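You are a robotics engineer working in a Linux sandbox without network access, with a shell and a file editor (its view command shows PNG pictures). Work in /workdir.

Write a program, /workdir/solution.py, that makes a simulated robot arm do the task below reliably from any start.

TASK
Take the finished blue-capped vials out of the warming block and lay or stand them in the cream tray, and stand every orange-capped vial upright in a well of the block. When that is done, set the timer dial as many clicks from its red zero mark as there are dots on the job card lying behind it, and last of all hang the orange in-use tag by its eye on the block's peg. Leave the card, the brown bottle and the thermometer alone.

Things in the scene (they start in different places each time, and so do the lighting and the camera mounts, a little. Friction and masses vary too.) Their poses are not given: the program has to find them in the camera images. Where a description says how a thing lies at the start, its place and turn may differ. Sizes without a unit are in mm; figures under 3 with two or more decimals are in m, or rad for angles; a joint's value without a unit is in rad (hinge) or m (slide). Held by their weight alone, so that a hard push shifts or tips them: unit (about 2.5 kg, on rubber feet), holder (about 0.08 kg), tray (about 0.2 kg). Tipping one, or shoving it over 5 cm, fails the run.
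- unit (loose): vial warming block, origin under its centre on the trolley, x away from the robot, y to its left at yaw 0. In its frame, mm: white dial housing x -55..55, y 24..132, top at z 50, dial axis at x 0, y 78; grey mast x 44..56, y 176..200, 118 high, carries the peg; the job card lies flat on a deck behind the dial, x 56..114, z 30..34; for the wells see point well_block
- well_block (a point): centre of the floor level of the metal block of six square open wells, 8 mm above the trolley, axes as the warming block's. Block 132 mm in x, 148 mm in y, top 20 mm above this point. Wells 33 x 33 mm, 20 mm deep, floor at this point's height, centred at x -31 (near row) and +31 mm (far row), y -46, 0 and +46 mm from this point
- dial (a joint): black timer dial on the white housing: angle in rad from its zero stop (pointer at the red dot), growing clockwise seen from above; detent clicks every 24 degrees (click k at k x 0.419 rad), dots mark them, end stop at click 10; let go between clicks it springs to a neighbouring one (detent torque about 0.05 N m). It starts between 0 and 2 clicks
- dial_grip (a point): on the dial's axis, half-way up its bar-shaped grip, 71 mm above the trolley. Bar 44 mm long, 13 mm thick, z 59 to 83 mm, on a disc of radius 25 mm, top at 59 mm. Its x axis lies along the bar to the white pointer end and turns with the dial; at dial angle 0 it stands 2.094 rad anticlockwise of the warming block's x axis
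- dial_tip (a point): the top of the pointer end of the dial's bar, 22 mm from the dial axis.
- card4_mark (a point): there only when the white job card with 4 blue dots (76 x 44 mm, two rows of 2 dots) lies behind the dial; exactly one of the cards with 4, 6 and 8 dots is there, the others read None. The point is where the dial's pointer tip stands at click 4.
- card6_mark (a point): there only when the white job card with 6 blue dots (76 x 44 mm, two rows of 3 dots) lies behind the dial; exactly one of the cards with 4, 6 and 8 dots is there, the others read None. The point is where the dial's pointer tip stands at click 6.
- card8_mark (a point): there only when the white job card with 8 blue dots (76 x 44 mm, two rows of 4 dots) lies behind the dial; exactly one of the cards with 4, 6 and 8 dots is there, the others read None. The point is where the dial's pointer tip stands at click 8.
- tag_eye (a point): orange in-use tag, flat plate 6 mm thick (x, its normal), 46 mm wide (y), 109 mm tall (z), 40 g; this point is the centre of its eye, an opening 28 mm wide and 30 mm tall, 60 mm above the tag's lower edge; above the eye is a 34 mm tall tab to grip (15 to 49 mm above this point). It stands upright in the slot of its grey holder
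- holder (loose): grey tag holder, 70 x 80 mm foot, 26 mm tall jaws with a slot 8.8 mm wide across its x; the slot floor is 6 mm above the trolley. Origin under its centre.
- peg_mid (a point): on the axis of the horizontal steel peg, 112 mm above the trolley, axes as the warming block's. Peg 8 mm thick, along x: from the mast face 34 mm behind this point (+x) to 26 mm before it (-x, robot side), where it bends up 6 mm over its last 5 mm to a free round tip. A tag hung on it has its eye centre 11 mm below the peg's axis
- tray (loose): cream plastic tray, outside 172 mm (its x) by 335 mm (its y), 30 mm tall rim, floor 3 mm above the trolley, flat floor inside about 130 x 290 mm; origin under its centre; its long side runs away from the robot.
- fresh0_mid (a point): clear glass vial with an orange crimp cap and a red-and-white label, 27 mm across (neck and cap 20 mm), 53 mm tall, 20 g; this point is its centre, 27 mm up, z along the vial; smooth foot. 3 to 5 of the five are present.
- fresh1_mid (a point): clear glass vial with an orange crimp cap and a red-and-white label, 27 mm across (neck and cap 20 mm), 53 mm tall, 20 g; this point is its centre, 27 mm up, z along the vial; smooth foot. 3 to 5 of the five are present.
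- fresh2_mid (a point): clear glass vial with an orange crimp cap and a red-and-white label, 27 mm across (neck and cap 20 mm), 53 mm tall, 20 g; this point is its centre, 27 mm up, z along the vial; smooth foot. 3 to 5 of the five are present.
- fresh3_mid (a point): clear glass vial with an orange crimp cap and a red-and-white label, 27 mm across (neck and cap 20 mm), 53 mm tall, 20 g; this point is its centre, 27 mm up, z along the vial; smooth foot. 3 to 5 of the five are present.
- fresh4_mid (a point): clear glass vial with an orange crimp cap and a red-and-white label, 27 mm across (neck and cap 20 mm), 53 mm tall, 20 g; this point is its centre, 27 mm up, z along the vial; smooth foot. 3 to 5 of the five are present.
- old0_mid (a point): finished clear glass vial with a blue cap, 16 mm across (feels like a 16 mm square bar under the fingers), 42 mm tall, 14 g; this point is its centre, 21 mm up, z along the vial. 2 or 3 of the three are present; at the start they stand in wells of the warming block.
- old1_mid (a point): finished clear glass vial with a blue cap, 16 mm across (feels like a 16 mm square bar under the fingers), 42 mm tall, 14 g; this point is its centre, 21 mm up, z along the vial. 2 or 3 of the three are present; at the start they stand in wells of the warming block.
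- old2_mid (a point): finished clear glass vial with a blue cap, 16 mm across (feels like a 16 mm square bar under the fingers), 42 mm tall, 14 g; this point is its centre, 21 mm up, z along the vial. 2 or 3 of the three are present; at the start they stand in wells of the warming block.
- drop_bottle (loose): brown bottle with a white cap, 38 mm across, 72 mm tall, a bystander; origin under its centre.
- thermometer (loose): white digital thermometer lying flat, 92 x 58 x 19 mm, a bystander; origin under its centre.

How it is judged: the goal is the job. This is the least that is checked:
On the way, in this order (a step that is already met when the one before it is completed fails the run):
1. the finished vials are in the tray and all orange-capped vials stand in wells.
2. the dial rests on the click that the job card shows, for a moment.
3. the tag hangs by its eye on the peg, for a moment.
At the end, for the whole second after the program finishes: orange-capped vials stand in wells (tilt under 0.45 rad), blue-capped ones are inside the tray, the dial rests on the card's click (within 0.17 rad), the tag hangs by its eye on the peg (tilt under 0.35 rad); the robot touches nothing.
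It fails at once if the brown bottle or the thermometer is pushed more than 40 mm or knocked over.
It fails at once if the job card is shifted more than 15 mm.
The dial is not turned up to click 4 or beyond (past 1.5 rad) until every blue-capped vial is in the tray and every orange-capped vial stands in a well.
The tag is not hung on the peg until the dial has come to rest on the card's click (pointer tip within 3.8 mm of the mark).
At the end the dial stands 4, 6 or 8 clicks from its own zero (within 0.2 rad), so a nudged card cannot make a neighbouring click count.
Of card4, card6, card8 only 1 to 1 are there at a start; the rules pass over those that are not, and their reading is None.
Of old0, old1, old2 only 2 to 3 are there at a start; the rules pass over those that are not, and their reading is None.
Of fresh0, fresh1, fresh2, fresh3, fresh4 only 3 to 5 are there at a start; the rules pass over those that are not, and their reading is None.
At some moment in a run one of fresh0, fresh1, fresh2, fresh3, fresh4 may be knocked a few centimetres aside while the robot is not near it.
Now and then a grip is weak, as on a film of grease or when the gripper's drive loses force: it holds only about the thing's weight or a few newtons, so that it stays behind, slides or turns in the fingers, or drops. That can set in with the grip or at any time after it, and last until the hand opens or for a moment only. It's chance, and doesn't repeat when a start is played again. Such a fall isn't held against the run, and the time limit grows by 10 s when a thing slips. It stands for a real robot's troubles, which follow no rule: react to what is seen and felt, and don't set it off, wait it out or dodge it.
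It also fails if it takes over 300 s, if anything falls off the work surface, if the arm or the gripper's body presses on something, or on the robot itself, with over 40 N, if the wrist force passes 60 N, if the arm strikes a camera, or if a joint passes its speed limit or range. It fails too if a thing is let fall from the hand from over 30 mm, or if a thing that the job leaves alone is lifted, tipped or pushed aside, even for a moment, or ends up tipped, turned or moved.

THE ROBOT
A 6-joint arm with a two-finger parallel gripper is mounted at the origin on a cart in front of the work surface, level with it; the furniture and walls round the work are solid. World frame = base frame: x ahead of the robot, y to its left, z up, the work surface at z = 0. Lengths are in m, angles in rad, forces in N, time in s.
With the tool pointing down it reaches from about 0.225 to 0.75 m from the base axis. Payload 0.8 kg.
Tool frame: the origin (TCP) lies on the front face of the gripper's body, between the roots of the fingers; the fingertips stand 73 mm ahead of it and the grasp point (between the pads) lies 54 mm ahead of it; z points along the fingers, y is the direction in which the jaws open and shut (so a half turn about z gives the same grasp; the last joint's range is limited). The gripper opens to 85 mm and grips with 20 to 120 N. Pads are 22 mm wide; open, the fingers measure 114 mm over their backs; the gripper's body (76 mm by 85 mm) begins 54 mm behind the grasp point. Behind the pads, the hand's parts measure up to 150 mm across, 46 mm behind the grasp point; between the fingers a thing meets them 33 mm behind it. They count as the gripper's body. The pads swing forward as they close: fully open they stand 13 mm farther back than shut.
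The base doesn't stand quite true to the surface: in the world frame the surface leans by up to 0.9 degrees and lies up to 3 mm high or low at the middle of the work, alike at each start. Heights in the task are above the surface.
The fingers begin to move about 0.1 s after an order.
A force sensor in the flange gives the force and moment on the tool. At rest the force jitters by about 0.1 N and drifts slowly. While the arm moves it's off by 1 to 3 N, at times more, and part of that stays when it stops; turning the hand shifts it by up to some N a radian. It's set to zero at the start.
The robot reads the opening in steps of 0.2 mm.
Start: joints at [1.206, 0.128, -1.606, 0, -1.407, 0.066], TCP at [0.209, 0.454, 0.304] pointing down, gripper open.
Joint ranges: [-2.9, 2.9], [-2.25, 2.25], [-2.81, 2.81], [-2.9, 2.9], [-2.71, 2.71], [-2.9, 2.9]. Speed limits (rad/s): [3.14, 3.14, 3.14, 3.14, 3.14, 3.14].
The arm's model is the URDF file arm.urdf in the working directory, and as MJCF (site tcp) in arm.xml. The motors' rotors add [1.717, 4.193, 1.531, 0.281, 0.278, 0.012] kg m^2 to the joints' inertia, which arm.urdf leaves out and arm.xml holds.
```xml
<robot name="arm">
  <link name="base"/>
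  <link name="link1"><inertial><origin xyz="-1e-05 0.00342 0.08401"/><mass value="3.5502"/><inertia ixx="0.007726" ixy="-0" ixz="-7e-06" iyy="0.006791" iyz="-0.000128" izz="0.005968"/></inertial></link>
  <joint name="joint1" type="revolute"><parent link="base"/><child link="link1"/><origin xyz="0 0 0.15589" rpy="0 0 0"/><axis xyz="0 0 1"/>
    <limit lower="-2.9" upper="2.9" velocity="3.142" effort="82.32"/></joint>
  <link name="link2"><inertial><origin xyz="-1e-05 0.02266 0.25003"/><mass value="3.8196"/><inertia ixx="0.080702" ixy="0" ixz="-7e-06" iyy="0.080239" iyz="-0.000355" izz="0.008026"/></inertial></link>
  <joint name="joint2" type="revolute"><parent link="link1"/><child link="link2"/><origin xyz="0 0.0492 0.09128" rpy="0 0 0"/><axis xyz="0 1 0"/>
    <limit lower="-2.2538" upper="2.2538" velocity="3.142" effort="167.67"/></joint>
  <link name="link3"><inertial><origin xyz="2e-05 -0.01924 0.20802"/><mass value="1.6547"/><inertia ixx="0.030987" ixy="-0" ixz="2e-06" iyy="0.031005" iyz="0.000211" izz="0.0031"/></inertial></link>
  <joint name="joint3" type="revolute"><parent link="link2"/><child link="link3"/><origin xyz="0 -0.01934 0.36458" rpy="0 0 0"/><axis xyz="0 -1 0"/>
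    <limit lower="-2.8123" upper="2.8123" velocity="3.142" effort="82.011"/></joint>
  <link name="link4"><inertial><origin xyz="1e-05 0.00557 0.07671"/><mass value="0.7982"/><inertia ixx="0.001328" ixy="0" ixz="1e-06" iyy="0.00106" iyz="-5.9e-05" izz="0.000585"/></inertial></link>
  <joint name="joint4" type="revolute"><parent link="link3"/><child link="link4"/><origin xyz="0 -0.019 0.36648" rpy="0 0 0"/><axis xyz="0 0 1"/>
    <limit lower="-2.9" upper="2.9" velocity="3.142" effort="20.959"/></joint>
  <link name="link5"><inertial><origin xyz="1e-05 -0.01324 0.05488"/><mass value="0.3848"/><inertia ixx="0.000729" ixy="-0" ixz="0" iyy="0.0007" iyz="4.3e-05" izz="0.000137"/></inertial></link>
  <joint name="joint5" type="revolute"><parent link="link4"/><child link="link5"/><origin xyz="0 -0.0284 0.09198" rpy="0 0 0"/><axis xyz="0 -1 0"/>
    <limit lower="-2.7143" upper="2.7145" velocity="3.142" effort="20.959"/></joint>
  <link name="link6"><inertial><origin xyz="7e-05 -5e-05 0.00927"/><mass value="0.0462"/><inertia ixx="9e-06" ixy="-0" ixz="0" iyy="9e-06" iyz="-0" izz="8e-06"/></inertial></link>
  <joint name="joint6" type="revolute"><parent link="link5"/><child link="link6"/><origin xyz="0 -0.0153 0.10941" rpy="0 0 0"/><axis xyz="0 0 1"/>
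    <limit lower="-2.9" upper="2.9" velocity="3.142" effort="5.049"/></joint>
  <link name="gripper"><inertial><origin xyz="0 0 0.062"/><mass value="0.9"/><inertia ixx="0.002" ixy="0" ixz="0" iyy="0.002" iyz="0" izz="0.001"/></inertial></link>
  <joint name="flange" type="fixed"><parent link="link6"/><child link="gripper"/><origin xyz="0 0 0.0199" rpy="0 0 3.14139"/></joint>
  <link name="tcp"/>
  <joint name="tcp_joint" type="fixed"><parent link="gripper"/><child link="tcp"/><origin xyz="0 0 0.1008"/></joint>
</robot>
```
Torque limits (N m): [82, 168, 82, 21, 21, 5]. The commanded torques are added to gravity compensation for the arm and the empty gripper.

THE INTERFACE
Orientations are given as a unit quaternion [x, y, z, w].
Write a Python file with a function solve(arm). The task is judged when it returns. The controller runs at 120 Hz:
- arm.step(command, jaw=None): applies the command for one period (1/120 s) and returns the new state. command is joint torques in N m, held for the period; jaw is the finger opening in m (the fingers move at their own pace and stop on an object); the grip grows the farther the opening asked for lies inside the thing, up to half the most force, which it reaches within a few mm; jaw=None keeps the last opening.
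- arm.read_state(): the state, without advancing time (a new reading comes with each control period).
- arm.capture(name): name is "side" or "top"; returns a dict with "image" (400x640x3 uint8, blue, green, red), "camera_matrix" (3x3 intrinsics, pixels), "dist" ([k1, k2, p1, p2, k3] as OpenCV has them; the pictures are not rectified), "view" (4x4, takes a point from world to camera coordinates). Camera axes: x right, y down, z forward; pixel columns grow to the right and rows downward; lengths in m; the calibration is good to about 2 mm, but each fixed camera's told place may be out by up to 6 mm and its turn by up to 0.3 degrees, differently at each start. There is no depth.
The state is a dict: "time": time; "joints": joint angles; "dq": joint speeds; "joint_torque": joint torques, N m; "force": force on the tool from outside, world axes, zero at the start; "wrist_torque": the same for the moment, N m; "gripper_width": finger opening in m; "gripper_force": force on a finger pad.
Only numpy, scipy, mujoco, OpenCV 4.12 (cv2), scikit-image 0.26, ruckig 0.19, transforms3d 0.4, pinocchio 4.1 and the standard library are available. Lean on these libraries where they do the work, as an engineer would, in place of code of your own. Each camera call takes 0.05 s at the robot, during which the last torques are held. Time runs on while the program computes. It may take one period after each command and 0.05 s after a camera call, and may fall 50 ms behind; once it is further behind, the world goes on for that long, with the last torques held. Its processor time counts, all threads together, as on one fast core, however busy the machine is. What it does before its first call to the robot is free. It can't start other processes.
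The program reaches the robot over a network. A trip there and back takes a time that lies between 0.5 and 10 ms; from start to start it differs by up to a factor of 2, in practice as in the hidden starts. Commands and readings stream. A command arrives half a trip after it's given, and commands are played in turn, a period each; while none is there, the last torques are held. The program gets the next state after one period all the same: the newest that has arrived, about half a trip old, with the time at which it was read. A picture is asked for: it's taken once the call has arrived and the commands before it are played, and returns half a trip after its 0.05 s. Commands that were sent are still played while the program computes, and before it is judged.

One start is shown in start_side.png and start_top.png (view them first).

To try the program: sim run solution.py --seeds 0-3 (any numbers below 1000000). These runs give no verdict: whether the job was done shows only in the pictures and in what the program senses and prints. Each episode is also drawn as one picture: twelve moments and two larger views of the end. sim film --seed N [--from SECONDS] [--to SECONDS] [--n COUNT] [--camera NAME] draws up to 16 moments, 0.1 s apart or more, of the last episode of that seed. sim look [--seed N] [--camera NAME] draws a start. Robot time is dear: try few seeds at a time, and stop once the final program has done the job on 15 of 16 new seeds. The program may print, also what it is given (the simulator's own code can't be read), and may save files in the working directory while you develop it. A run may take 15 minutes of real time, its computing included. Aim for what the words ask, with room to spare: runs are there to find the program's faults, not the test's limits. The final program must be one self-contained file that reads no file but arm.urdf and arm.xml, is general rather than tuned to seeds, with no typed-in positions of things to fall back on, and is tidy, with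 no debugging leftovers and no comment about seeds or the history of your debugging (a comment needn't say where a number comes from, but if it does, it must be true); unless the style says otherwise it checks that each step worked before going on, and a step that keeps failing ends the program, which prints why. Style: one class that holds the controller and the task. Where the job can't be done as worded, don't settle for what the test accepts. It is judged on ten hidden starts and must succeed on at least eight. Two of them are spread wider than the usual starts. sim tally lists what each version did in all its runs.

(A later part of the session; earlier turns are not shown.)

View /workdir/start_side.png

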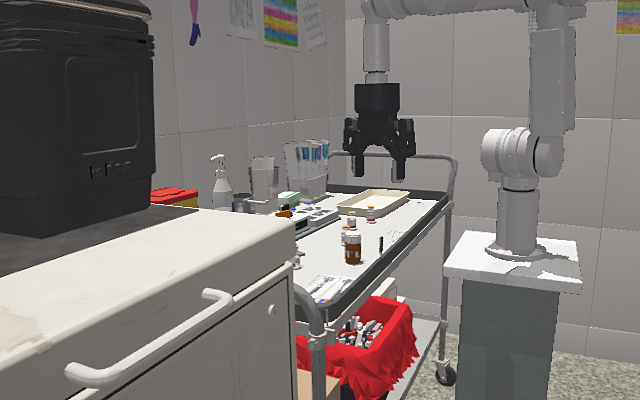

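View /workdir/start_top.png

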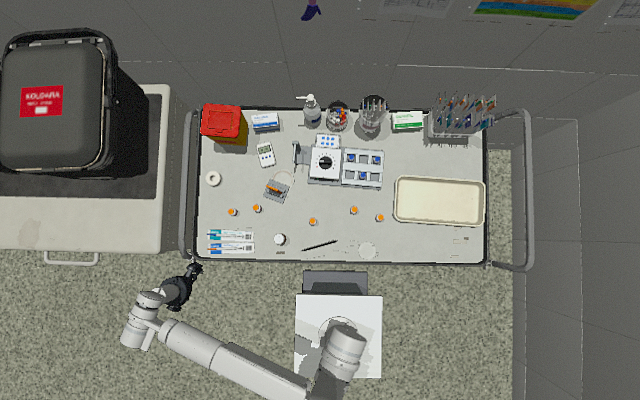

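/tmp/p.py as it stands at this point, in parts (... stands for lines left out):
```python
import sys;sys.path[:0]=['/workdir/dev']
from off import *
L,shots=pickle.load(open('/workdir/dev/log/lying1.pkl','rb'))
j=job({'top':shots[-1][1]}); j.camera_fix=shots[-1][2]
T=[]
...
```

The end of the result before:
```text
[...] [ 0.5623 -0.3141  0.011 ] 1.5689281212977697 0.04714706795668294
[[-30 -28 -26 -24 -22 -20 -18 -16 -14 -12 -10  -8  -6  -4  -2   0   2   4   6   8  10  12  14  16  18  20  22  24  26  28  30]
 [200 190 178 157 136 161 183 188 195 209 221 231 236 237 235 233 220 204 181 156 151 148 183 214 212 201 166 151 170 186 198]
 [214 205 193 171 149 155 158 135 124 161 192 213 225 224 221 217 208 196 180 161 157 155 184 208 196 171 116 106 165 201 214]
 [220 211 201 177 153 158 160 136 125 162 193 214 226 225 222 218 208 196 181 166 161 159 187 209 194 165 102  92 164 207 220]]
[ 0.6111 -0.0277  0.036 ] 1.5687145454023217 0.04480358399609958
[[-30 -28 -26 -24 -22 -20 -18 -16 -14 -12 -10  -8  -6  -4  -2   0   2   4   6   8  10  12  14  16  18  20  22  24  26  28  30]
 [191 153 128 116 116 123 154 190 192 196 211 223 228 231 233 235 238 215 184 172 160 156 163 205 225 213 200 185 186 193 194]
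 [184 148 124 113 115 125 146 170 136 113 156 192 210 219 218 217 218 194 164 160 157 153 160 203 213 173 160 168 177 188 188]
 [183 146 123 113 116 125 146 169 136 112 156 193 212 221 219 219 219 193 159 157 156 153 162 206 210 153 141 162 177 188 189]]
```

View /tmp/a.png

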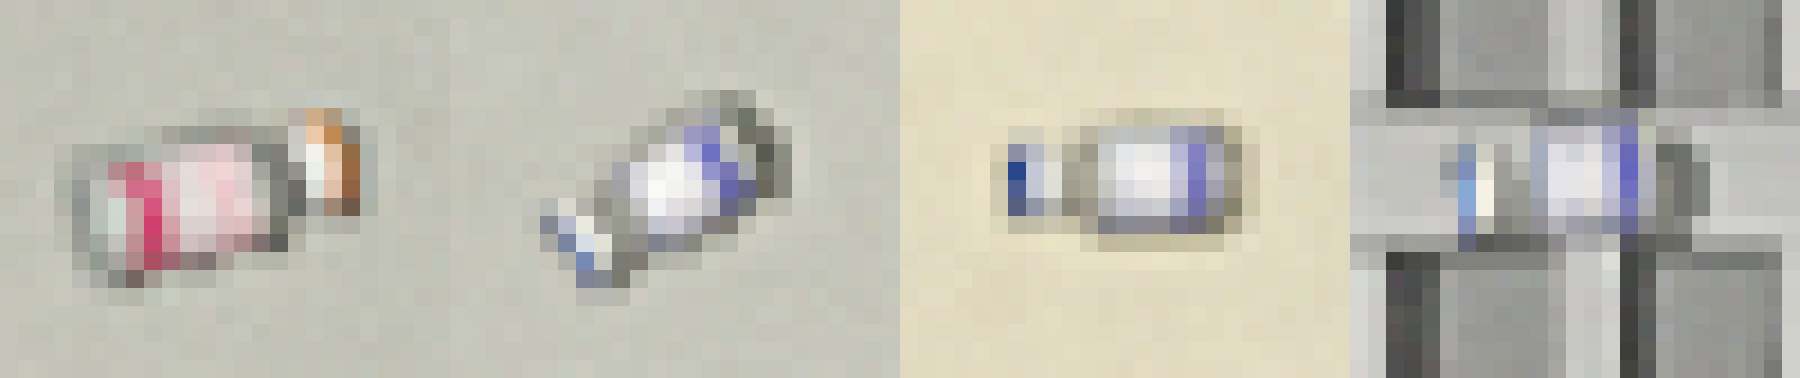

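```bash
cd /workdir; cat > /tmp/p.py <<'E'
from ed import *
sub("TRAVEL_Z = 150 * MM","TRAVEL_Z = 170 * MM")
sub('''VIAL_WIDTH = {"fresh": 27 * MM, "old": 16 * MM}
VIAL_HEIGHT = {"fresh": 53 * MM, "old": 42 * MM}
VIAL_GRIP = 25 * MM  # fingertips above a held vial's foot
TRAY_FLOOR, TRAY_RIM = 3 * MM, 30 * MM
SLOT_FLOOR, TAG_EYE, TAG_LENGTH = 6 * MM, 60 * MM, 109 * MM
TAG_GRIP = 81 * MM  # fingertips above the held tag's lower edge
''','''WIDTH = {"fresh": 27 * MM, "old": 16 * MM, "tag": 46 * MM}
LENGTH = {"fresh": 53 * MM, "old": 42 * MM, "tag": 109 * MM}
THICKNESS = {"fresh": 27 * MM, "old": 16 * MM, "tag": 6 * MM}
GRIP = {"fresh": 25 * MM, "old": 25 * MM, "tag": 81 * MM}  # fingertips above the foot, upright
SLANT_GRIP = {"fresh": 17 * MM, "tag": 84 * MM}  # the same when it was picked up lying
CAP_WIDTH, CAP_GRIP = 20 * MM, 43 * MM
VIAL_STRIPES = {  # along a lying vial from its centre: label's band, label, neck, crimp, cap
    "fresh": np.array([-13.5, -1, 14, 20.5, 25.5]) * MM,
    "old": np.array([-12.5, -2, 10, 16.5, 21]) * MM}
TRAY_FLOOR, SLOT_FLOOR, TAG_EYE = 3 * MM, 6 * MM, 60 * MM
''')
sub('''    (-24, 24, 54, 102, 83), (56, 114, 34, 122, 34), (-10, 58, 138, 200, 8),
    (44, 56, 176, 200, 118), (-22, 44, 184, 192, 120)]) * MM
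''','''    (56, 114, 34, 122, 34), (-10, 58, 138, 200, 8), (-24, 24, 54, 102, 83),
    (44, 56, 176, 200, 118), (-22, 44, 184, 192, 120)]) * MM
BLOCK, HOUSING, DECK = UNIT_BOXES[1:4]
UNIT_LEDGES = UNIT_BOXES[:5]  # the parts that a dropped thing can lie on
''')
sub("[outline(*UNIT_BOXES[1]), outline(*UNIT_BOXES[2])]","[outline(*BLOCK), outline(*HOUSING)]")
sub("grid(*UNIT_BOXES[4], MM)","grid(*DECK, MM)")
sub('''        self.vials = []
''','''        self.shot = self.image = self.grey = self.warmth = self.orange = self.blue = self.pink = None
        self.unit = self.tray = self.holder = self.bottle = self.tag = None
        self.scenery = None  # pixels that are coloured but belong to no vial and not to the tag
        self.counts = {}
        self.vials = []
        self.failures = 0
''')
sub('''def wrap(''','''def direction(angle):
    return np.array([np.cos(angle), np.sin(angle), 0])


def bearing(point):
    return np.arctan2(point[1], point[0])


def wrist_angle(point, yaw):
    """The last joint's angle with the tool pointing down."""
    return bearing(point) - yaw - np.pi / 2


def wrap(''')
method('wrist_angle',''); sub("self.wrist_angle","wrist_angle",0)
method('joint_path','''
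    def joint_path(self, start, goal, q, knots=13):
        """Joint angles along the straight line between two poses, or None if the arm can't follow it."""
        path = []
        for pose in np.linspace(start, goal, knots):
            q = self.inverse(pose, q)
            if q is None or np.any(np.abs(q) > self.model.jnt_range[:, 1] - JOINT_MARGIN):
                return None
            path.append(q)
        return np.array(path) if np.abs(np.diff(path, axis=0)).max() < 0.6 else None

    def reachable(self, *poses):
        """Tells whether the arm can go from where it is through the poses."""
        q = self.q_ref
        for start, goal in zip((self.pose, *poses), poses):
            path = self.joint_path(start, goal, q)
            if path is None:
                return False
            q = path[-1]
        return True
''')
method('slipped','''
    def slipped(self):
        """The fingers have shut further: the thing is gone, or a vial has slid down to its cap."""
        return self.held_width is not None and self.state["gripper_width"] < self.held_width - 2.5 * MM
''')
sub('''        """Straight move. Returns False if it was stopped by a sudden force above guard."""''',
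'''        """Straight move. With a guard, a sudden force above it or a slip stops it and it returns False."""''')
sub('''        self.force_bias = self.force
        for t''','''        if guard:  # the sensor's offset turns with the hand
            guard += 10 * min(np.abs(goal - start)[3:].sum(), 1.2)
        self.force_bias = self.force
        for t''')
sub("if guard and np.linalg.norm(self.force - self.force_bias) > guard:","if guard and (np.linalg.norm(self.force - self.force_bias) > guard or self.slipped()):")
method('travel','''
    def travel(self, goal, opening=None):
        """Takes the empty hand over everything to above the goal, pointing down."""
        if self.pose[2] < TRAVEL_Z - MM:
            self.move_z(TRAVEL_Z)
        self.tilt(0.0)
        if opening is not None:
            self.jaw_goal, self.jaw_speed = opening, 0.2
        self.move(np.r_[goal[:2], TRAVEL_Z, goal[3], 0])
        if opening is not None:
            self.set_jaw(opening)

    def tilt(self, angle):
        if abs(angle - self.pose[4]) > 1e-3:
            self.move(np.r_[self.pose[:4], angle])
''')
method('grasp','''
    def grasp(self, width):
        """Shuts the hand. Opens it again and returns False unless it meets about the width expected."""
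        opening = self.jaw_goal
        found = self.set_jaw(0.0, speed=0.06)
        if not max(width - 5.5 * MM, 2 * MM) < found < width + 4 * MM:
            self.report(f"the hand shut to {found / MM:.1f} mm instead of {width / MM:.0f} mm")
            self.release(opening)
            return False
        self.held_width = found
        return True
''')
method('look','''
    def look(self, side=None):
        """Draws the arm back out of the top camera's way and takes a picture."""
        side = np.clip(bearing(self.pose), -0.6, 0.6) if side is None else side
        spot = PARK_RADIUS * direction(side)
        wrist = wrist_angle(spot, self.pose[3])
        self.travel(np.r_[spot, self.pose[3] + wrist - np.clip(wrist, -2, 2)])
        self.take_picture()
''')
sub('''        self.blue = np.maximum(b - np.maximum(r, g), 0) / (b + r + 30)
''','''        self.blue = np.maximum(b - np.maximum(r, g), 0) / (b + r + 30)
        self.pink = np.maximum(np.minimum(r - g, 4 * (b - g)), 0) / (r + g + 30)
        if self.scenery is not None:
            for channel in (self.orange, self.blue, self.pink):
                channel[self.scenery] = 0
''')
sub('''        """Patches within reach where a colour channel exceeds floor."""''','''        """Patches within reach where a colour channel exceeds floor, with their width and length."""''')
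sub('''                              "area": weights.sum() * scale ** 2,
''','')
sub("if len(values) < 3 or","if len(values) < 2 or")
for l in ("        self.dbg2 = value\n","        self.dbg = clicks[np.argmax(shine)]\n"): sub(l,"")
sub('''        best = places.reshape(-1, 3)[score.argmax()]
        self.dbg3 = score.max(), score[np.linalg.norm(places - best, axis=-1) > .03].max()
        return best
''','''        return places.reshape(-1, 3)[score.argmax()]
''')
s=open('/workdir/solution.py').read()
s=s[:s.index("    def tag_misfit")]+'''    def in_tray(self, point):
        return bool(np.all(np.abs(to_frame(self.tray, point)[:2]) < (78 * MM, 159 * MM)))

    def floor_at(self, point):
        """Height of what a thing at this place rests on."""
        x, y, _ = to_frame(self.unit, point)
        tops = [top for x0, x1, y0, y1, top in UNIT_LEDGES if x0 < x < x1 and y0 < y < y1]
        if self.holder is not None and np.all(np.abs(to_frame(self.holder, point)[:2]) < (35 * MM, 40 * MM)):
            tops.append(SLOT_FLOOR)
        return max(tops + [TRAY_FLOOR * self.in_tray(point)])

    def locate(self, kind, pixel, height, heading=None):
        """Describes a thing from a pixel that shows its middle, at a height above what it rests on.

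        heading is None for an upright thing, else the direction from its foot to its top.
        """
        floor = self.floor_at(self.unproject(pixel, height + 15 * MM))
        place = np.r_[self.unproject(pixel, floor + height)[:2], floor]
        return {"kind": kind, "place": place, "heading": heading, "well": None, "pixel": pixel}

    def find_standing(self, kind):
        """Upright vials show their whole round cap."""
        channel, floor, narrowest = (self.orange, 0.18, 13 * MM) if kind == "fresh" else (self.blue, 0.1, 10.5 * MM)
        height, vials = LENGTH[kind] - 2 * MM, []
        for blob in self.blobs(channel, floor):
            if blob["size"][0] > narrowest and blob["size"][1] < 26 * MM and blob["full"] > 1.7 * floor:
                vial = self.locate(kind, blob["centre"], height)
                sunk = self.unproject(blob["centre"], WELL_FLOOR + height)
                gaps = np.abs(WELLS - to_frame(self.unit, sunk)[:2]).max(1)
                if gaps.min() < (14 * MM if kind == "fresh" else 21 * MM):
                    vial.update(well=int(gaps.argmin()), place=np.r_[sunk[:2], WELL_FLOOR])
                vials.append(vial)
        return vials

    def find_lying(self, kind, known):
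        """The best match to a lying vial's stripes away from the known vials, or None."""
        band, cap = (self.pink, self.orange) if kind == "fresh" else (self.blue, self.blue)
        stripes, z = VIAL_STRIPES[kind], THICKNESS[kind] / 2
        spans = np.array([0.35, 0.3, 0.12, 0.25, 0.27]) * WIDTH[kind]
        pattern = np.array([[(x, y, z) for y in np.linspace(-span, span, 5)] for x, span in zip(stripes, spans)])

        def cost(frame):
            points = to_world(frame, pattern)
            label, neck, crimp = self.sample(self.grey, points[1:4])
            return -np.mean(2 * np.tanh(self.sample(band, points[0]) / 0.15)
                            + 1.5 * np.tanh(self.sample(cap, points[4]) / 0.1)
                            + np.tanh((label - neck.mean()) / 70) + np.tanh((crimp - neck.mean()) / 70))

        fits = []
        for channel, along in ((band, stripes[0]), (cap, stripes[4])):
            for blob in self.blobs(channel, 0.04):
                if any(np.linalg.norm(blob["centre"] - vial["pixel"]) < (4 if vial["heading"] is None else 8)
                       for vial in known) or blob["size"][1] > 45 * MM:
                    continue
                seed = self.unproject(blob["centre"], z)
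                starts = [np.r_[(seed - along * direction(a))[:2], a] for a in np.arange(0, 2 * np.pi, 0.1)]
                fits.append(min((cost(start), tuple(start)) for start in starts))
        fits = [refine(cost, np.array(start), np.array([2 * MM, 2 * MM, 0.08])) for _, start in sorted(fits)[:3]]
        frame, value = min(fits, key=lambda fit: fit[1], default=(None, 0))
        self.dbg = value
        if value > -1.8:
            return None
        return self.locate(kind, self.project(np.r_[frame[:2], z]), z, heading=frame[2])

    def find_vials(self):
        """Lists the vials in the picture and tells whether all are accounted for."""
        self.vials = self.find_standing("fresh") + self.find_standing("old")
        complete = True
        for kind, count in self.counts.items():
            for _ in range(count - sum(vial["kind"] == kind for vial in self.vials)):
                vial = self.find_lying(kind, self.vials)
                if vial is None:
                    complete = False
                    break
                self.vials.append(vial)
        return complete

    def tag_misfit(self):
        """The tag's orange pixels, and a function that tells how badly a placing of the tag explains them."""
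        blobs = [blob for blob in self.blobs(self.orange, 0.18)
                 if all(np.linalg.norm(blob["centre"] - vial["pixel"]) > 2 for vial in self.vials)]
        if not blobs:
            raise RuntimeError("the tag is not to be seen")
        main = max(blobs, key=lambda blob: len(blob["pixels"]) * blob["size"][1])
        pixels = np.vstack([b["pixels"] for b in blobs if np.linalg.norm(b["centre"] - main["centre"]) < 13])
        low, high = pixels.min(0) - 8, pixels.max(0) + 9
        own = np.zeros(self.orange.shape, np.uint8)
        own[pixels[:, 1], pixels[:, 0]] = 1
        seen = np.minimum(self.orange / (0.8 * main["full"]), 1) * cv2.dilate(own, np.ones((3, 3)))
        seen = seen[low[1]:high[1], low[0]:high[0]]

        def misfit(origin, axes, hidden=0.0):
            corners = np.array([[(x, y, max(z, hidden)) for x in (-3 * MM, 3 * MM) for y in part[:2]
                                 for z in part[2:]] for part in TAG_PARTS])
            canvas = np.zeros(8 * np.array(seen.shape), np.uint8)
            for part in (self.project(corners @ axes.T + origin) - low + 0.5) * 8 - 0.5:
                cv2.fillConvexPoly(canvas, cv2.convexHull(np.rint(part * 16).astype(np.int32)), 255, shift=4)
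            drawn = cv2.resize(canvas, seen.shape[::-1], interpolation=cv2.INTER_AREA) / 255
            return np.sum((drawn - seen) ** 2) / np.sum(seen ** 2)

        return pixels, misfit

    def find_tag(self):
        """Fits the tag's outline as standing, hanging and lying, and keeps the best."""
        pixels, misfit = self.tag_misfit()
        hung, half = PEG[2] - 11 * MM - TAG_EYE, LENGTH["tag"] / 2

        def lying(frame):  # the fourth figure is its slope
            axes = Rotation.from_euler("yz", (np.pi / 2 - frame[3], frame[2])).as_matrix()
            return misfit(np.r_[frame[:2], 3 * MM + half * abs(np.sin(frame[3]))] - half * axes[:, 2], axes)

        def fit(cost, z, span, *more):
            place = self.unproject(pixels.mean(0), z)
            starts = [np.r_[place[:2], yaw, more] for yaw in np.arange(-span, span, np.pi / 24)]
            start = min(starts, key=cost)
            steps = np.array([2 * MM, 2 * MM, 0.06, 0.2][:len(start)])
            turned = [start] if span < np.pi else [start, start + (0, 0, np.pi, 0)]
            return min((refine(cost, option, steps) for option in turned), key=lambda result: result[1])

        fits = {"standing": fit(lambda f: misfit(np.r_[f[:2], SLOT_FLOOR], rot_z(f[2]), 14 * MM), 70 * MM, np.pi / 2)}
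        if self.holder is not None:
            fits["lying"] = fit(lying, 3 * MM, np.pi, 0.0)
            frame, value = fit(lambda f: misfit(np.r_[f[:2], hung], rot_z(f[2])), hung + half, np.pi / 2)
            x, y, _ = to_frame(self.unit, np.r_[frame[:2], 0])
            if -22 * MM < x < 44 * MM and abs(y - PEG[1]) < 13 * MM:
                fits["hanging"] = frame, value
                del fits["standing"]
        state = min(fits, key=lambda name: fits[name][1])
        frame, value = fits[state]
        self.dbg4 = fits
        if value > 0.7:
            raise RuntimeError("the tag's outline can't be made out")
        place = np.r_[frame[:2], 0]
        place[2] = self.floor_at(place)
        self.tag = {"kind": "tag", "state": state, "place": place, "frame": frame[:3], "pixels": pixels,
                    "heading": frame[2] if state == "lying" else None}

    # -------------------------------------------------------------- clearance

    def obstacles(self, but=None):
        """Points on the top faces of the things on the trolley."""
        clouds = [to_world(self.unit, slab(*box)) for box in UNIT_BOXES]
        clouds += [to_world(self.tray, outline(-x, x, -y, y, z, 8 * MM)[0])
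                   for x, y, z in np.array([(86, 167, 30), (78, 159, 30), (72, 152, 15)]) * MM]
        clouds += [circle(self.bottle, r * MM, 74 * MM, 16) for r in (10, 23)]
        clouds += [to_world(self.holder, slab(*box)) for box in HOLDER_BOXES]
        for thing in self.vials + [self.tag]:
            if thing is but:
                continue
            kind, place = thing["kind"], thing["place"]
            across, along = WIDTH[kind] / 2, LENGTH[kind] / 2
            if thing["heading"] is not None:
                face = slab(-along, along, -across, across, place[2] + THICKNESS[kind])
                clouds.append(to_world((*place[:2], thing["heading"]), face))
            elif kind == "tag":
                face = slab(-5 * MM, 5 * MM, -across, across, place[2] + LENGTH[kind])
                clouds.append(to_world(thing["frame"], face))
            else:
                clouds.append(circle(place, across, place[2] + LENGTH[kind]))
        return np.vstack(clouds)

    def clearance(self, pose, opening, points):
        """Least distance from the hand at a pose to the points, up to 15 mm."""
        near = points[np.linalg.norm(points[:, :2] - pose[:2], axis=1) < 0.2]
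        local = (near - pose[:3]) @ tool_axes(*pose[3:])
        local[:, :2] = np.abs(local[:, :2])
        half, back = opening / 2 / MM, tip_setback(opening) / MM
        boxes = np.array([  # low and high corners of finger, knuckle, linkage and body, in mm
            (0, half, -40 - back, 11.5, half + 14.5, -back),
            (0, half, -52 - back, 14, half + 24, -36 - back),
            (0, 0, -130, 20, max(half + 33, 66), -50 - back),
            (0, 0, -300, 38, 43, -73)]) * MM
        excess = np.maximum(boxes[:, None, :3] - local, local - boxes[:, None, 3:])
        distance = np.linalg.norm(np.maximum(excess, 0), axis=-1) + np.minimum(excess.max(-1), 0)
        return distance.min(initial=15 * MM)

    def can_slant(self, pose, opening, points):
        """Tells whether the hand can come down to a tilted pose with the wrist still over the work."""
        wrist = pose[:3] - 0.2 * tool_axes(*pose[3:])[:, 2]
        return (0.3 < np.hypot(*wrist[:2]) < 0.67 and abs(wrist[1]) < 0.48
                and self.clearance(pose, opening, points) > 5 * MM
                and self.reachable(np.r_[pose[:2], TRAVEL_Z, pose[3], 0], np.r_[pose[:2], TRAVEL_Z, pose[3:]], pose))

    def free_spots(self, margin):
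        """Places on the bare trolley, the nearest with margin all round first."""
        step = 4 * MM
        places = self.workspace(0.0, step)
        grey = cv2.blur(self.sample(self.grey, places), (2, 2))
        bare = (cv2.morphologyEx(grey, cv2.MORPH_GRADIENT, np.ones((3, 3))) < 45) & (grey > 90)
        bare[0] = False
        room = step * cv2.distanceTransform(bare.astype(np.uint8), cv2.DIST_L2, 5)[::5, ::5].ravel()
        spots = places[::5, ::5].reshape(-1, 3)
        tray = to_world(self.tray, slab(-80 * MM, 80 * MM, -160 * MM, 160 * MM, 0))
        room = np.minimum(room, KDTree(np.vstack([self.obstacles(), tray])[:, :2]).query(spots[:, :2])[0])
        cost = np.linalg.norm(spots[:, :2] - self.pose[:2], axis=1) + 20 * np.maximum(margin - room, 0)
        reach = np.hypot(spots[:, 0], spots[:, 1])
        usable = (reach > 0.36) & (reach < 0.58) & (np.abs(spots[:, 1]) < 0.45) & (room > margin / 2)
        if not usable.any():
            raise RuntimeError("there is no bare place on the trolley to put a thing down")
        return spots[usable][np.argsort(cost[usable])][:60]

    def carry_height(self, goal, radius, hang, points):
        """Lowest fingertip height at which the hand, and a thing hanging below it, clear the way to goal."""
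        poses = np.linspace(self.pose, goal, int(np.linalg.norm(goal[:2] - self.pose[:2]) / (8 * MM)) + 5)
        gaps = KDTree(poses[:, :2]).query(points[:, :2])[0]
        z = points[gaps < radius, 2].max(initial=LITTER_HEIGHT) + 10 * MM + hang
        points = points[(gaps < 100 * MM) & (points[:, 2] > z - 10 * MM)]
        while any(self.clearance(np.r_[pose[:2], z, pose[3:]], self.held_width, points) < 10 * MM
                  for pose in poses[::2]):
            z += 10 * MM
        return z

    # ------------------------------------------------------------ calibration

    def survey(self):
        """Finds everything as it stands at the start."""
        self.holder, self.counts = None, {}
        self.unit, self.tray, self.bottle = self.find_unit(), self.find_tray(), self.find_bottle()
        self.find_vials()
        self.find_tag()
        self.holder, self.tag["place"][2] = self.tag["frame"], SLOT_FLOOR
        self.vials = [vial for vial in self.vials if vial["kind"] == "fresh" or vial["well"] is not None]
        self.counts = {kind: sum(vial["kind"] == kind for vial in self.vials) for kind in ("fresh", "old")}
        if not (3 <= self.counts["fresh"] <= 5 and 2 <= self.counts["old"] <= 3):
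            raise RuntimeError(f"unexpected numbers of vials: {self.counts}")

    def note_scenery(self):
        """Marks the coloured pixels of all other things, so that later pictures ignore them."""
        coloured = ((self.orange > 0.14) | (self.blue > 0.04) | (self.pink > 0.04)).astype(np.uint8)
        for pixel in np.vstack([vial["pixel"] for vial in self.vials] + [self.tag["pixels"]]):
            cv2.circle(coloured, np.rint(pixel).astype(int), 9, 0, -1)
        self.scenery = cv2.dilate(coloured, np.ones((3, 3))) > 0

    def touch_housing(self, faces, normal, error):
        """Feels for the housing with the edge of the shut fingers, at the roomiest of some points on a face.

        Returns how much further along normal it is than the camera, corrected by error, says.
        """
        stand_off, points = 17 * MM, self.obstacles()
        yaw = self.best_yaw(to_world(self.unit, faces[0]), bearing(normal) + np.pi / 2)
        starts = [np.r_[to_world(self.unit, face) - (PAD_HALF_WIDTH + stand_off) * normal, yaw, 0] for face in faces]
        start = max(starts, key=lambda pose: self.clearance(pose, 0.0, points[points[:, 2] > 40 * MM]))
        start[:3] += error
        self.travel(start, opening=0.0)
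        touched = self.lower_hand(start[2], 55 * MM) and self.feel(2 * stand_off * normal)
        distance = (self.pose[:3] - start[:3]) @ normal - stand_off
        self.move(np.r_[start[:2], self.pose[2:]], speed=0.1)
        return distance if touched else None

    def register(self):
        """Touches two faces of the dial housing and shifts the camera so that it agrees."""
        front = np.array([(-55, y, 38) for y in (78, 60, 96, 40, 116)]) * MM
        side = np.array([(0, 24, 38)]) * MM
        error = np.zeros(3)
        for faces, normal in ((front, direction(self.unit[2])), (side, direction(self.unit[2] + np.pi / 2))):
            while (distance := self.touch_housing(faces, normal, error)) is None:
                self.fail("the dial housing was not felt where it was seen")
                self.look()
                self.find_vials()
            error += distance * normal
        self.camera_fix[:3, 3] -= self.camera_fix[:3, :3] @ error
        for frame in (self.unit, self.tray, self.holder, self.bottle, self.tag["place"]):
            frame[:2] += error[:2]
        self.report(f"the camera was off by {np.round(error[:2] / MM, 1)} mm")

    # --------------------------------------------------------------- handling

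    def fail(self, why):
        """Notes a step that did not work; too many end the program."""
        self.failures += 1
        self.report(why)
        if self.failures > MAX_FAILURES:
            raise RuntimeError(f"too many failed steps, the last one: {why}")

    def lower_hand(self, z, top):
        """Lowers the hand, slowly below top. Returns False if the fingers meet something."""
        if self.pose[2] > top + 10 * MM and not self.move_z(top + 8 * MM, speed=0.3, guard=12):
            return False
        return self.move_z(z, speed=0.05, accel=0.6, guard=5)

    def carry(self, goal, radius, hang, points):
        """Carries the held thing low and level to above the goal. Returns False if it slips or is blocked."""
        self.relax()
        z = max(self.carry_height(goal, radius, hang, points), self.pose[2])
        return (self.move_z(z, speed=0.12, accel=0.5, guard=20)
                and self.move(np.r_[goal[:2], z, goal[3:]], speed=0.2, accel=0.5, guard=8))

    def set_down(self, z):
        """Lowers the held thing until it touches, with the fingertips at most 3 mm below z."""
        self.held_width = None
        if self.pose[2] < z + 8 * MM or self.move_z(z + 6 * MM, speed=0.04, accel=0.4, guard=4):
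            self.feel((0, 0, z - 3 * MM - self.pose[2]))

    def put_down(self, z):
        self.set_down(z)
        self.release(min(self.state["gripper_width"] + 18 * MM, 85 * MM))

    def rescue(self, thing):
        """After a slip or a bump, puts whatever is still in the hand down on the bare trolley."""
        kind, points = thing["kind"], self.obstacles(but=thing)
        for _ in range(3):
            self.hold(0.3)
            self.held_width = self.state["gripper_width"]
            if self.held_width < 3 * MM:
                self.release(30 * MM)
                return
            if np.linalg.norm(points[:, :2] - self.pose[:2], axis=1).min() > 25 * MM and not self.in_tray(self.pose[:3]):
                break
            self.relax()
            spot = self.free_spots(45 * MM)[0]
            yaw = self.pose[3] + bearing(spot) - bearing(self.pose)
            if self.carry(np.r_[spot, yaw, self.pose[4]], 35 * MM, LENGTH[kind], points):
                break
        self.put_down(12 * MM)

    def pick_standing(self, vial):
        """Grasps an upright vial. Returns the height of the grip above its foot, or None.

        Where there is room, a light pinch across the final grasp centres a fresh vial first.
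        One that is hemmed in is taken by its cap.
        """
        kind, foot, points = vial["kind"], vial["place"], self.obstacles(but=vial)
        points = points[points[:, 2] > foot[2] + 15 * MM]
        width, grip, turns = WIDTH[kind], GRIP[kind], np.arange(-6, 6) * np.pi / 12

        def room(yaw):
            return self.clearance(np.r_[foot + (0, 0, grip), yaw, 0], width + 18 * MM, points)

        if kind == "fresh" and max(room(self.unit[2] + turn) for turn in turns) < 2 * MM:
            width, grip = CAP_WIDTH, CAP_GRIP
        rooms = np.array([room(self.unit[2] + turn) for turn in turns])
        both = np.minimum(rooms, np.roll(rooms, 6))
        pinch = width == WIDTH["fresh"] and both.max() > 5 * MM
        turn = 0.0 if vial["well"] is not None else turns[np.argmax((both if pinch else rooms) - MM * np.abs(turns))]
        yaw = first = self.best_yaw(foot, self.unit[2] + turn)
        if pinch:
            first = min((yaw - np.pi / 2, yaw + np.pi / 2), key=lambda option: abs(wrist_angle(foot, option)))
        z, top, opening = foot[2] + grip, foot[2] + LENGTH[kind], width + 18 * MM
        self.travel(np.r_[foot, first], opening)
        if pinch:
            if not self.lower_hand(z, top):
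                return None
            self.set_jaw(width - 0.5 * MM, speed=0.04)
            self.hold(0.15)
            self.set_jaw(opening)
            if min(room(option) for option in np.linspace(first, yaw, 7)) < 8 * MM:
                self.move_z(TRAVEL_Z)
            self.move(np.r_[self.pose[:3], yaw, 0])
        return grip if self.lower_hand(z, top) and self.grasp(width) else None

    def pick_lying(self, thing):
        """Grasps a lying thing from straight above, across it or end to end, wherever there is most room."""
        kind, place, heading = thing["kind"], thing["place"], thing["heading"]
        grasps = [(0.0, heading + np.pi / 2, WIDTH[kind])]
        if kind == "tag":
            grasps += [(along, heading + np.pi / 2, WIDTH[kind]) for along in (30 * MM, -30 * MM)]
        else:
            grasps += [(0.0, heading, LENGTH[kind])]
        points = self.obstacles(but=thing)
        points, options = points[points[:, 2] > place[2] + 2 * MM], []
        for rank, (along, yaw, width) in enumerate(grasps):
            point = place + along * direction(heading) + (0, 0, THICKNESS[kind] / 6 - tip_setback(width))
            pose = np.r_[point, self.best_yaw(point, yaw), 0]
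            room = min(self.clearance(pose, width + 14 * MM, points), 4 * MM)
            options.append((room - 5 * MM * ((rank - self.misses) % len(grasps)) / len(grasps)
                            - 10 * MM * (self.misses > 0 and rank == self.last_grasp), rank, pose, width))
        _, self.last_grasp, pose, width = max(options, key=lambda option: option[:2])
        self.travel(pose, width + 14 * MM)
        if not self.lower_hand(pose[2], place[2] + 35 * MM):
            self.shift((0, 0, MM + tip_setback(width + 14 * MM) - tip_setback(width)))
        self.misses = 0 if self.grasp(width) else self.misses + 1
        return self.misses == 0

    def slanted_grasp(self, thing, points):
        """A tilted pose that grasps a thing lying on the trolley so that it can be turned upright, or None."""
        kind, heading = thing["kind"], thing["heading"]
        point = thing["place"] + (SLANT_GRIP[kind] - LENGTH[kind] / 2) * direction(heading)
        yaw = bearing(point) + wrap(heading - bearing(point)) - np.pi / 2
        for slant in (0.9, 0.7):
            z = thing["place"][2] + THICKNESS[kind] / 10 + PAD_HALF_WIDTH * np.sin(slant)
            pose = np.r_[point[:2], z, yaw, -slant]
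            pose[:3] += tip_setback(WIDTH[kind]) * tool_axes(yaw, -slant)[:, 2]
            if self.can_slant(pose, WIDTH[kind] + 16 * MM, points):
                return pose
        return None

    def relocate(self, thing):
        """Lays a lying thing down where, and so that, it can be grasped at a slant."""
        if not self.pick_lying(thing):
            return
        kind, points = thing["kind"], self.obstacles(but=thing)
        self.relax()
        for spot in self.free_spots(LENGTH[kind] / 2 + 25 * MM):
            for heading in bearing(spot) + np.array([1.3, -1.3]):
                yaw = self.pose[3] + heading - thing["heading"]
                yaw += 2 * np.pi * round(wrist_angle(spot, yaw) / (2 * np.pi))
                if (abs(wrist_angle(spot, yaw)) < 2.6
                        and self.slanted_grasp({**thing, "place": spot, "heading": heading}, points) is not None):
                    if not self.carry(np.r_[spot, yaw, 0], LENGTH[kind] * 0.8, 10 * MM, points):
                        return self.rescue(thing)
                    return self.put_down(THICKNESS[kind] / 6 + MM)
        self.rescue(thing)

    def lift_slanted(self, thing):
        """Picks a lying thing up at a slant. Returns the tilt at which it will be upright, or None."""
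        points = self.obstacles(but=thing)
        tip = LENGTH[thing["kind"]] / 2 * direction(thing["heading"])
        flat = all(self.floor_at(thing["place"] + s * tip) == 0 for s in (-1, 0, 1))
        pose = self.slanted_grasp(thing, points) if flat and not self.misses else None
        if pose is None:
            self.relocate(thing)
            return None
        self.travel(pose, WIDTH[thing["kind"]] + 16 * MM)
        self.tilt(pose[4])
        if not (self.lower_hand(pose[2], 40 * MM) and self.grasp(WIDTH[thing["kind"]])):
            self.misses += 1
            return None
        return pose[4] + np.pi / 2

    # ------------------------------------------------------------------ vials

    def stand_up(self, vial):
        """Stands a fallen fresh vial upright on the trolley."""
        upright = self.lift_slanted(vial)
        if upright is None:
            return
        points = self.obstacles(but=vial)
        self.move_z(70 * MM, speed=0.12, accel=0.5)
        self.relax()
        for spot in self.free_spots(55 * MM):
            for yaw in sorted(bearing(spot) - np.array([0, np.pi]), key=lambda option: abs(option - self.pose[3])):
                pose = np.r_[spot[:2], SLANT_GRIP["fresh"], yaw, upright]
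                if self.can_slant(pose, WIDTH["fresh"] + 18 * MM, points):
                    self.move_z(TRAVEL_Z, speed=0.2, accel=0.5)
                    self.move(np.r_[spot[:2], TRAVEL_Z, yaw, 0], speed=0.2, accel=0.5)
                    self.tilt(upright)
                    self.move_z(pose[2] + 30 * MM, speed=0.2, accel=0.5, guard=8)
                    return self.put_down(pose[2] - 2 * MM)
        self.rescue(vial)

    def move_to_tray(self, vial):
        if vial["heading"] is None:
            grip = self.pick_standing(vial)
        else:
            grip = THICKNESS["old"] / 6 if self.pick_lying(vial) else None
        if grip is None:
            return
        spots = to_world(self.tray, grid(-25 * MM, 25 * MM, -110 * MM, 110 * MM, 0, 25 * MM).reshape(-1, 3))
        others = [other["place"] for other in self.vials if other is not vial]
        spot = min(spots, key=lambda s: np.linalg.norm(s - vial["place"])
                   + sum(10 * max(0, 65 * MM - np.linalg.norm(s - other)) for other in others))
        goal = np.r_[spot, self.pose[3] + np.clip(wrist_angle(spot, self.pose[3]) / 2.4, -1, 1) ** 5, 0]
        if not self.carry(goal, 22 * MM if vial["heading"] is None else 35 * MM, grip, self.obstacles(but=vial)):
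            return self.rescue(vial)
        self.put_down(TRAY_FLOOR + grip)

    def move_to_well(self, vial, well):
        grip = self.pick_standing(vial)
        if grip is None:
            return
        points = self.obstacles(but=vial)
        centre = to_world(self.unit, np.r_[WELLS[well], 0])
        porch = to_world(self.unit, (-110 * MM, WELLS[well, 1], 0))
        yaw = self.best_yaw(centre, self.unit[2])
        if not (self.carry(np.r_[porch, yaw, 0], 26 * MM, grip, points)
                and self.carry(np.r_[centre, yaw, 0], 22 * MM, grip, points)):
            return self.rescue(vial)
        for offset in np.vstack([np.zeros(3), circle((0, 0), 3.5 * MM, 0, 6)]):
            self.move(np.r_[centre[:2] + offset[:2], self.pose[2:]], speed=0.05, accel=0.5, guard=5)
            self.set_down(WELL_FLOOR + grip)
            if self.pose[2] < BLOCK_TOP + grip - 3 * MM:
                return self.release(37 * MM)
            self.report("the vial met the well's rim")
            self.shift((0, 0, 4 * MM))
        self.rescue(vial)

    def free_well(self):
        """The first empty well, far row first, that no stray vial covers."""
        taken = {vial["well"] for vial in self.vials}
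        strays = [to_frame(self.unit, vial["place"])[:2] for vial in self.vials if vial["well"] is None]
        return min(set(range(len(WELLS))) - taken,
                   key=lambda well: (any(np.linalg.norm(WELLS[well] - s) < 45 * MM for s in strays), well))

    def unfinished(self):
        """The vials still to be moved, in the order to take them: old ones, then the nearest fresh ones."""
        old = [v for v in self.vials if v["kind"] == "old" and not self.in_tray(v["place"])]
        fresh = [v for v in self.vials if v["kind"] == "fresh" and v["well"] is None]
        porch = to_world(self.unit, (-110 * MM, WELLS[1, 1], 0))
        return (sorted(old, key=lambda v: np.linalg.norm(v["place"][:2] - self.tray[:2]))
                + sorted(fresh, key=lambda v: np.linalg.norm(v["place"] - porch)))

    def look_for_vials(self):
        for side in (None, 0.9, -0.9):
            self.look(side)
            if self.find_vials():
                return
        raise RuntimeError("a vial has gone out of sight")

    def swap_vials(self):
        self.look_for_vials()
        while todo := self.unfinished():
            vial = todo[0]
            self.report(f"{len(todo)} to go: {'standing' if vial['heading'] is None else 'lying'} "
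                        f"{vial['kind']} vial at {np.round(vial['place'] / MM)} mm")
            if vial["kind"] == "old":
                self.move_to_tray(vial)
            elif vial["heading"] is None:
                self.move_to_well(vial, self.free_well())
            else:
                self.stand_up(vial)
            self.look_for_vials()
            if len(self.unfinished()) >= len(todo):
                self.fail("that vial is not in its place yet")

    # ----------------------------------------------------------- dial and tag

    def set_dial(self, target):
        point = to_world(self.unit, (0, DIAL_Y, 65 * MM))
        while (click := self.read_dial()) != target:
            self.report(f"turning the dial from click {click} to {target}")
            turn = -CLICK * (target - click)
            yaw = self.best_yaw(point, self.bar_yaw(click) + np.pi / 2, then_turn=turn)
            while abs(wrist_angle(point, yaw + turn)) > 2.7:
                turn -= np.sign(turn) * CLICK
            self.travel(np.r_[point, yaw], opening=36 * MM)
            if self.lower_hand(point[2], 83 * MM) and self.grasp(13 * MM):
                self.move(np.r_[point, yaw + turn, 0], guard=20)
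                self.hold(0.3)
                self.release(36 * MM)
            self.look()
            if self.read_dial() != target:
                self.fail("the dial is not on the card's click yet")

    def thread_tag(self, grip, tilt):
        """Takes the held tag to the peg, slides its eye on and lets it down.

        If the peg does not enter, the tag may have slid in the fingers: its lower edge
        is touched on the trolley to measure how low it hangs, and it is tried again.
        """
        porch = to_world(self.unit, (-52 * MM, PEG[1], 0))
        yaw = self.unit[2] - np.pi / 2 if tilt else self.best_yaw(porch, self.unit[2])
        points = self.obstacles(but=self.tag)
        for _ in range(3):
            z = PEG[2] + 3 * MM + grip - TAG_EYE
            if tilt:
                self.move_z(TRAVEL_Z, speed=0.2, accel=0.5)
                self.move(np.r_[porch[:2], TRAVEL_Z, yaw, 0], speed=0.2, accel=0.5)
                self.tilt(tilt)
                arrived = self.move_z(z, speed=0.08, accel=0.4, guard=8)
            else:
                arrived = (self.move_z(z, speed=0.08, accel=0.4, guard=20)
                           and self.move(np.r_[porch[:2], z, yaw, 0], speed=0.2, accel=0.5, guard=8))
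            if not arrived:
                break
            if self.shift(direction(self.unit[2]) * (PEG[0] + 52 * MM), speed=0.03, accel=0.3, guard=3.5):
                self.feel((0, 0, -18 * MM), guard=2.5)
                self.release(self.state["gripper_width"] + 18 * MM)
                self.move_z(TRAVEL_Z + 10 * MM, speed=0.1)
                return
            self.move(np.r_[porch[:2], self.pose[2:]], speed=0.05, accel=0.4)
            if self.slipped():
                break
            self.fail("the peg did not enter the tag's eye")
            self.relax()
            spot = self.free_spots(40 * MM)[0]
            if tilt or not self.carry(np.r_[spot, yaw, 0], 35 * MM, LENGTH["tag"], points):
                break
            self.feel((0, 0, grip - 5 * MM - self.pose[2]))
            grip = self.pose[2]
        self.rescue(self.tag)

    def hang_tag(self):
        self.find_tag()
        while self.tag["state"] != "hanging":
            self.report(f"fetching the {self.tag['state']} tag at {np.round(self.tag['place'] / MM)} mm")
            if self.tag["state"] == "standing":
                point = self.tag["place"] + (0, 0, GRIP["tag"])
                self.travel(np.r_[point, self.best_yaw(point, self.tag["frame"][2])], opening=30 * MM)
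                if self.lower_hand(point[2], SLOT_FLOOR + LENGTH["tag"]) and self.grasp(THICKNESS["tag"]):
                    self.thread_tag(GRIP["tag"], 0.0)
            elif (upright := self.lift_slanted(self.tag)) is not None:
                self.thread_tag(SLANT_GRIP["tag"], upright)
            self.look()
            self.find_tag()
            if self.tag["state"] != "hanging":
                self.fail("the tag is not on the peg yet")

    def run(self):
        self.take_picture()
        self.survey()
        target = self.read_card()
        self.note_scenery()
        self.report(f"{self.counts['old']} finished and {self.counts['fresh']} fresh vials, {target} dots on the card")
        self.register()
        self.swap_vials()
        self.set_dial(target)
        self.hang_tag()
        if not self.find_vials() or self.unfinished() or self.read_dial() != target:
            raise RuntimeError("the last look shows a vial or the dial out of place")
        self.report("done: vials swapped, dial set, tag on the peg")


def solve(arm):
    job = VialJob(arm)
    try:
        job.run()
    except RuntimeError as error:
        job.report(f"giving up: {error}")
    job.relax()
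'''
open('/workdir/solution.py','w').write(s)
sub('''TAG_PARTS =''','''HOLDER_BOXES = np.array([(-35, 35, -40, 40, 6), (-16, 16, -34, 34, 26)]) * MM
LITTER_HEIGHT = 15 * MM  # flat things on the trolley that are not looked for
TAG_PARTS =''')
sub("REACH = 0.76\n","REACH = 0.76\nMAX_FAILURES = 10\n")
sub("        self.failures = 0\n","        self.failures = 0\n        self.misses, self.last_grasp = 0, None  # of the grasps at the lying thing in turn\n")
sub("self.holder, self.tag[\"place\"][2] = self.tag[\"frame\"], SLOT_FLOOR","self.holder, self.tag[\"place\"][2] = self.tag[\"frame\"].copy(), SLOT_FLOOR")
sub("self.bottle, self.tag[\"place\"]):","self.bottle, self.tag[\"place\"], self.tag[\"frame\"]):")
E
PYTHONPATH=/tmp python /tmp/p.py
cat > dev/replay.py <<'E'
import sys;sys.path[:0]=['/workdir/dev']
from off import *
def replay(name):
    L,shots=pickle.load(open(f'/workdir/dev/log/{name}.pkl','rb'))
    j=job({'top':shots[0][1]}); j.camera_fix=shots[-1][2]; j.survey(); j.note_scenery()
    for s in shots[1:]:
        j.arm.c={'top':s[1]}; j.take_picture(); yield j,s[0]
def desc(j): return ' '.join(f"{v['kind'][0]}{v['well'] if v['well'] is not None else (v['place']*1e3).round()}{'' if v['heading'] is None else round(v['heading'],2)}" for v in j.vials)
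if __name__=='__main__':
  for n in sys.argv[1:]:
    for j,t in replay(n):
        j.dbg=0; t0=time.time(); ok=j.find_vials(); t1=time.time(); j.find_tag()
        print(round(t),ok,round(t1-t0,2),round(time.time()-t1,2),round(j.dbg,2),desc(j),j.tag['state'],{k:round(v[1],2) for k,v in j.dbg4.items()})
E
python dev/replay.py lying1 103337945 96467597 | sed 's/np.float64//g'
```

```text
22 True 0.18 0.11 -4.36 f[473. -16.   0.] f[411. 228.   0.] f[ 377. -235.    0.] o2 o4 o[ 378. -124.    0.]2.08 standing {'standing': (0.09), 'lying': (0.14)}
36 True 0.28 0.12 -4.09 f[473. -16.   0.] f[411. 228.   0.] f[ 377. -235.    0.] o4 o[ 378. -124.    0.]2.09 o[ 563. -314.    3.]1.55 standing {'standing': (0.1), 'lying': (0.18)}
49 True 0.57 0.11 -4.09 f[473. -16.   0.] f[411. 228.   0.] f[ 377. -235.    0.] o[611. -27.  28.]1.59 o[ 378. -124.    0.]2.08 o[ 563. -314.    3.]1.56 standing {'standing': (0.1), 'lying': (1.13)}
64 True 0.86 0.12 -4.09 f[446.  18.   0.] f[411. 228.   0.] f[ 402. -318.    0.]4.98 o[611. -27.  28.]1.6 o[ 378. -124.    0.]2.08 o[ 563. -314.    3.]1.56 standing {'standing': (0.1), 'lying': (0.78)}
31 True 0.01 0.08 0 f[ 449. -122.    0.] f[443.  17.   0.] f[394. 207.   0.] o2 o4 o[ 538. -258.    3.] standing {'standing': (0.09), 'lying': (1.85)}
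40 True 0.01 0.07 0 f[ 448. -122.    0.] f[443.  17.   0.] f[394. 207.   0.] o2 o[ 538. -258.    3.] o[ 486. -306.    3.] standing {'standing': (0.09), 'lying': (1.8)}
51 True 0.01 0.08 0 f[ 449. -122.    0.] f[443.  17.   0.] f[394. 207.   0.] o[ 538. -258.    3.] o[ 534. -358.    3.] o[ 486. -306.    3.] standing {'standing': (0.08), 'lying': (1.79)}
64 True 0.01 0.1 0 f0 f[443.  17.   0.] f[323. 217.   0.] o[ 538. -258.    3.] o[ 534. -358.    3.] o[ 486. -306.    3.] standing {'standing': (0.09), 'lying': (1.81)}
77 True 0.01 0.12 0 f1 f0 f[323. 217.   0.] o[ 538. -258.    3.] o[ 535. -357.    3.] o[ 486. -306.    3.] standing {'standing': (0.09), 'lying': (1.26)}
93 True 0.01 0.1 0 f2 f1 f0 o[ 537. -258.    3.] o[ 534. -358.    3.] o[ 486. -306.    3.] standing {'standing': (0.09), 'lying': (1.0)}
102 True 0.01 0.12 0 f2 f1 f0 o[ 538. -258.    3.] o[ 534. -358.    3.] o[ 486. -306.    3.] standing {'standing': (0.09), 'lying': (1.0)}
113 True 0.01 0.12 0 f2 f1 f0 o[ 538. -258.    3.] o[ 534. -358.    3.] o[ 486. -306.    3.] hanging {'lying': (1.4), 'hanging': (0.37)}
31 True 0.01 0.08 0 f[504. -26.   0.] f[467. 102.   0.] f[ 425. -189.    0.] o2 o[ 591. -243.    3.] standing {'standing': (0.08), 'lying': (7.19)}
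41 True 0.01 0.1 0 f[504. -26.   0.] f[467. 102.   0.] f[ 425. -189.    0.] o[ 591. -243.    3.] o[ 544. -295.    3.] standing {'standing': (0.07), 'lying': (4.26)}
54 True 0.01 0.08 0 f0 f[ 425. -189.    0.] f[427. 162.   0.] o[ 591. -243.    3.] o[ 544. -295.    3.] standing {'standing': (0.08), 'lying': (7.09)}
68 True 0.01 0.09 0 f0 f1 f[427. 162.   0.] o[ 591. -243.    3.] o[ 544. -295.    3.] standing {'standing': (0.08), 'lying': (7.13)}
82 True 0.01 0.08 0 f0 f2 f1 o[ 591. -243.    3.] o[ 544. -295.    3.] standing {'standing': (0.08), 'lying': (7.08)}
90 True 0.01 0.09 0 f0 f2 f1 o[ 591. -243.    3.] o[ 544. -295.    3.] standing {'standing': (0.07), 'lying': (7.07)}
101 True 0.01 0.12 0 f0 f2 f1 o[ 591. -243.    3.] o[ 544. -295.    3.] hanging {'lying': (0.25), 'hanging': (0.23)}
```

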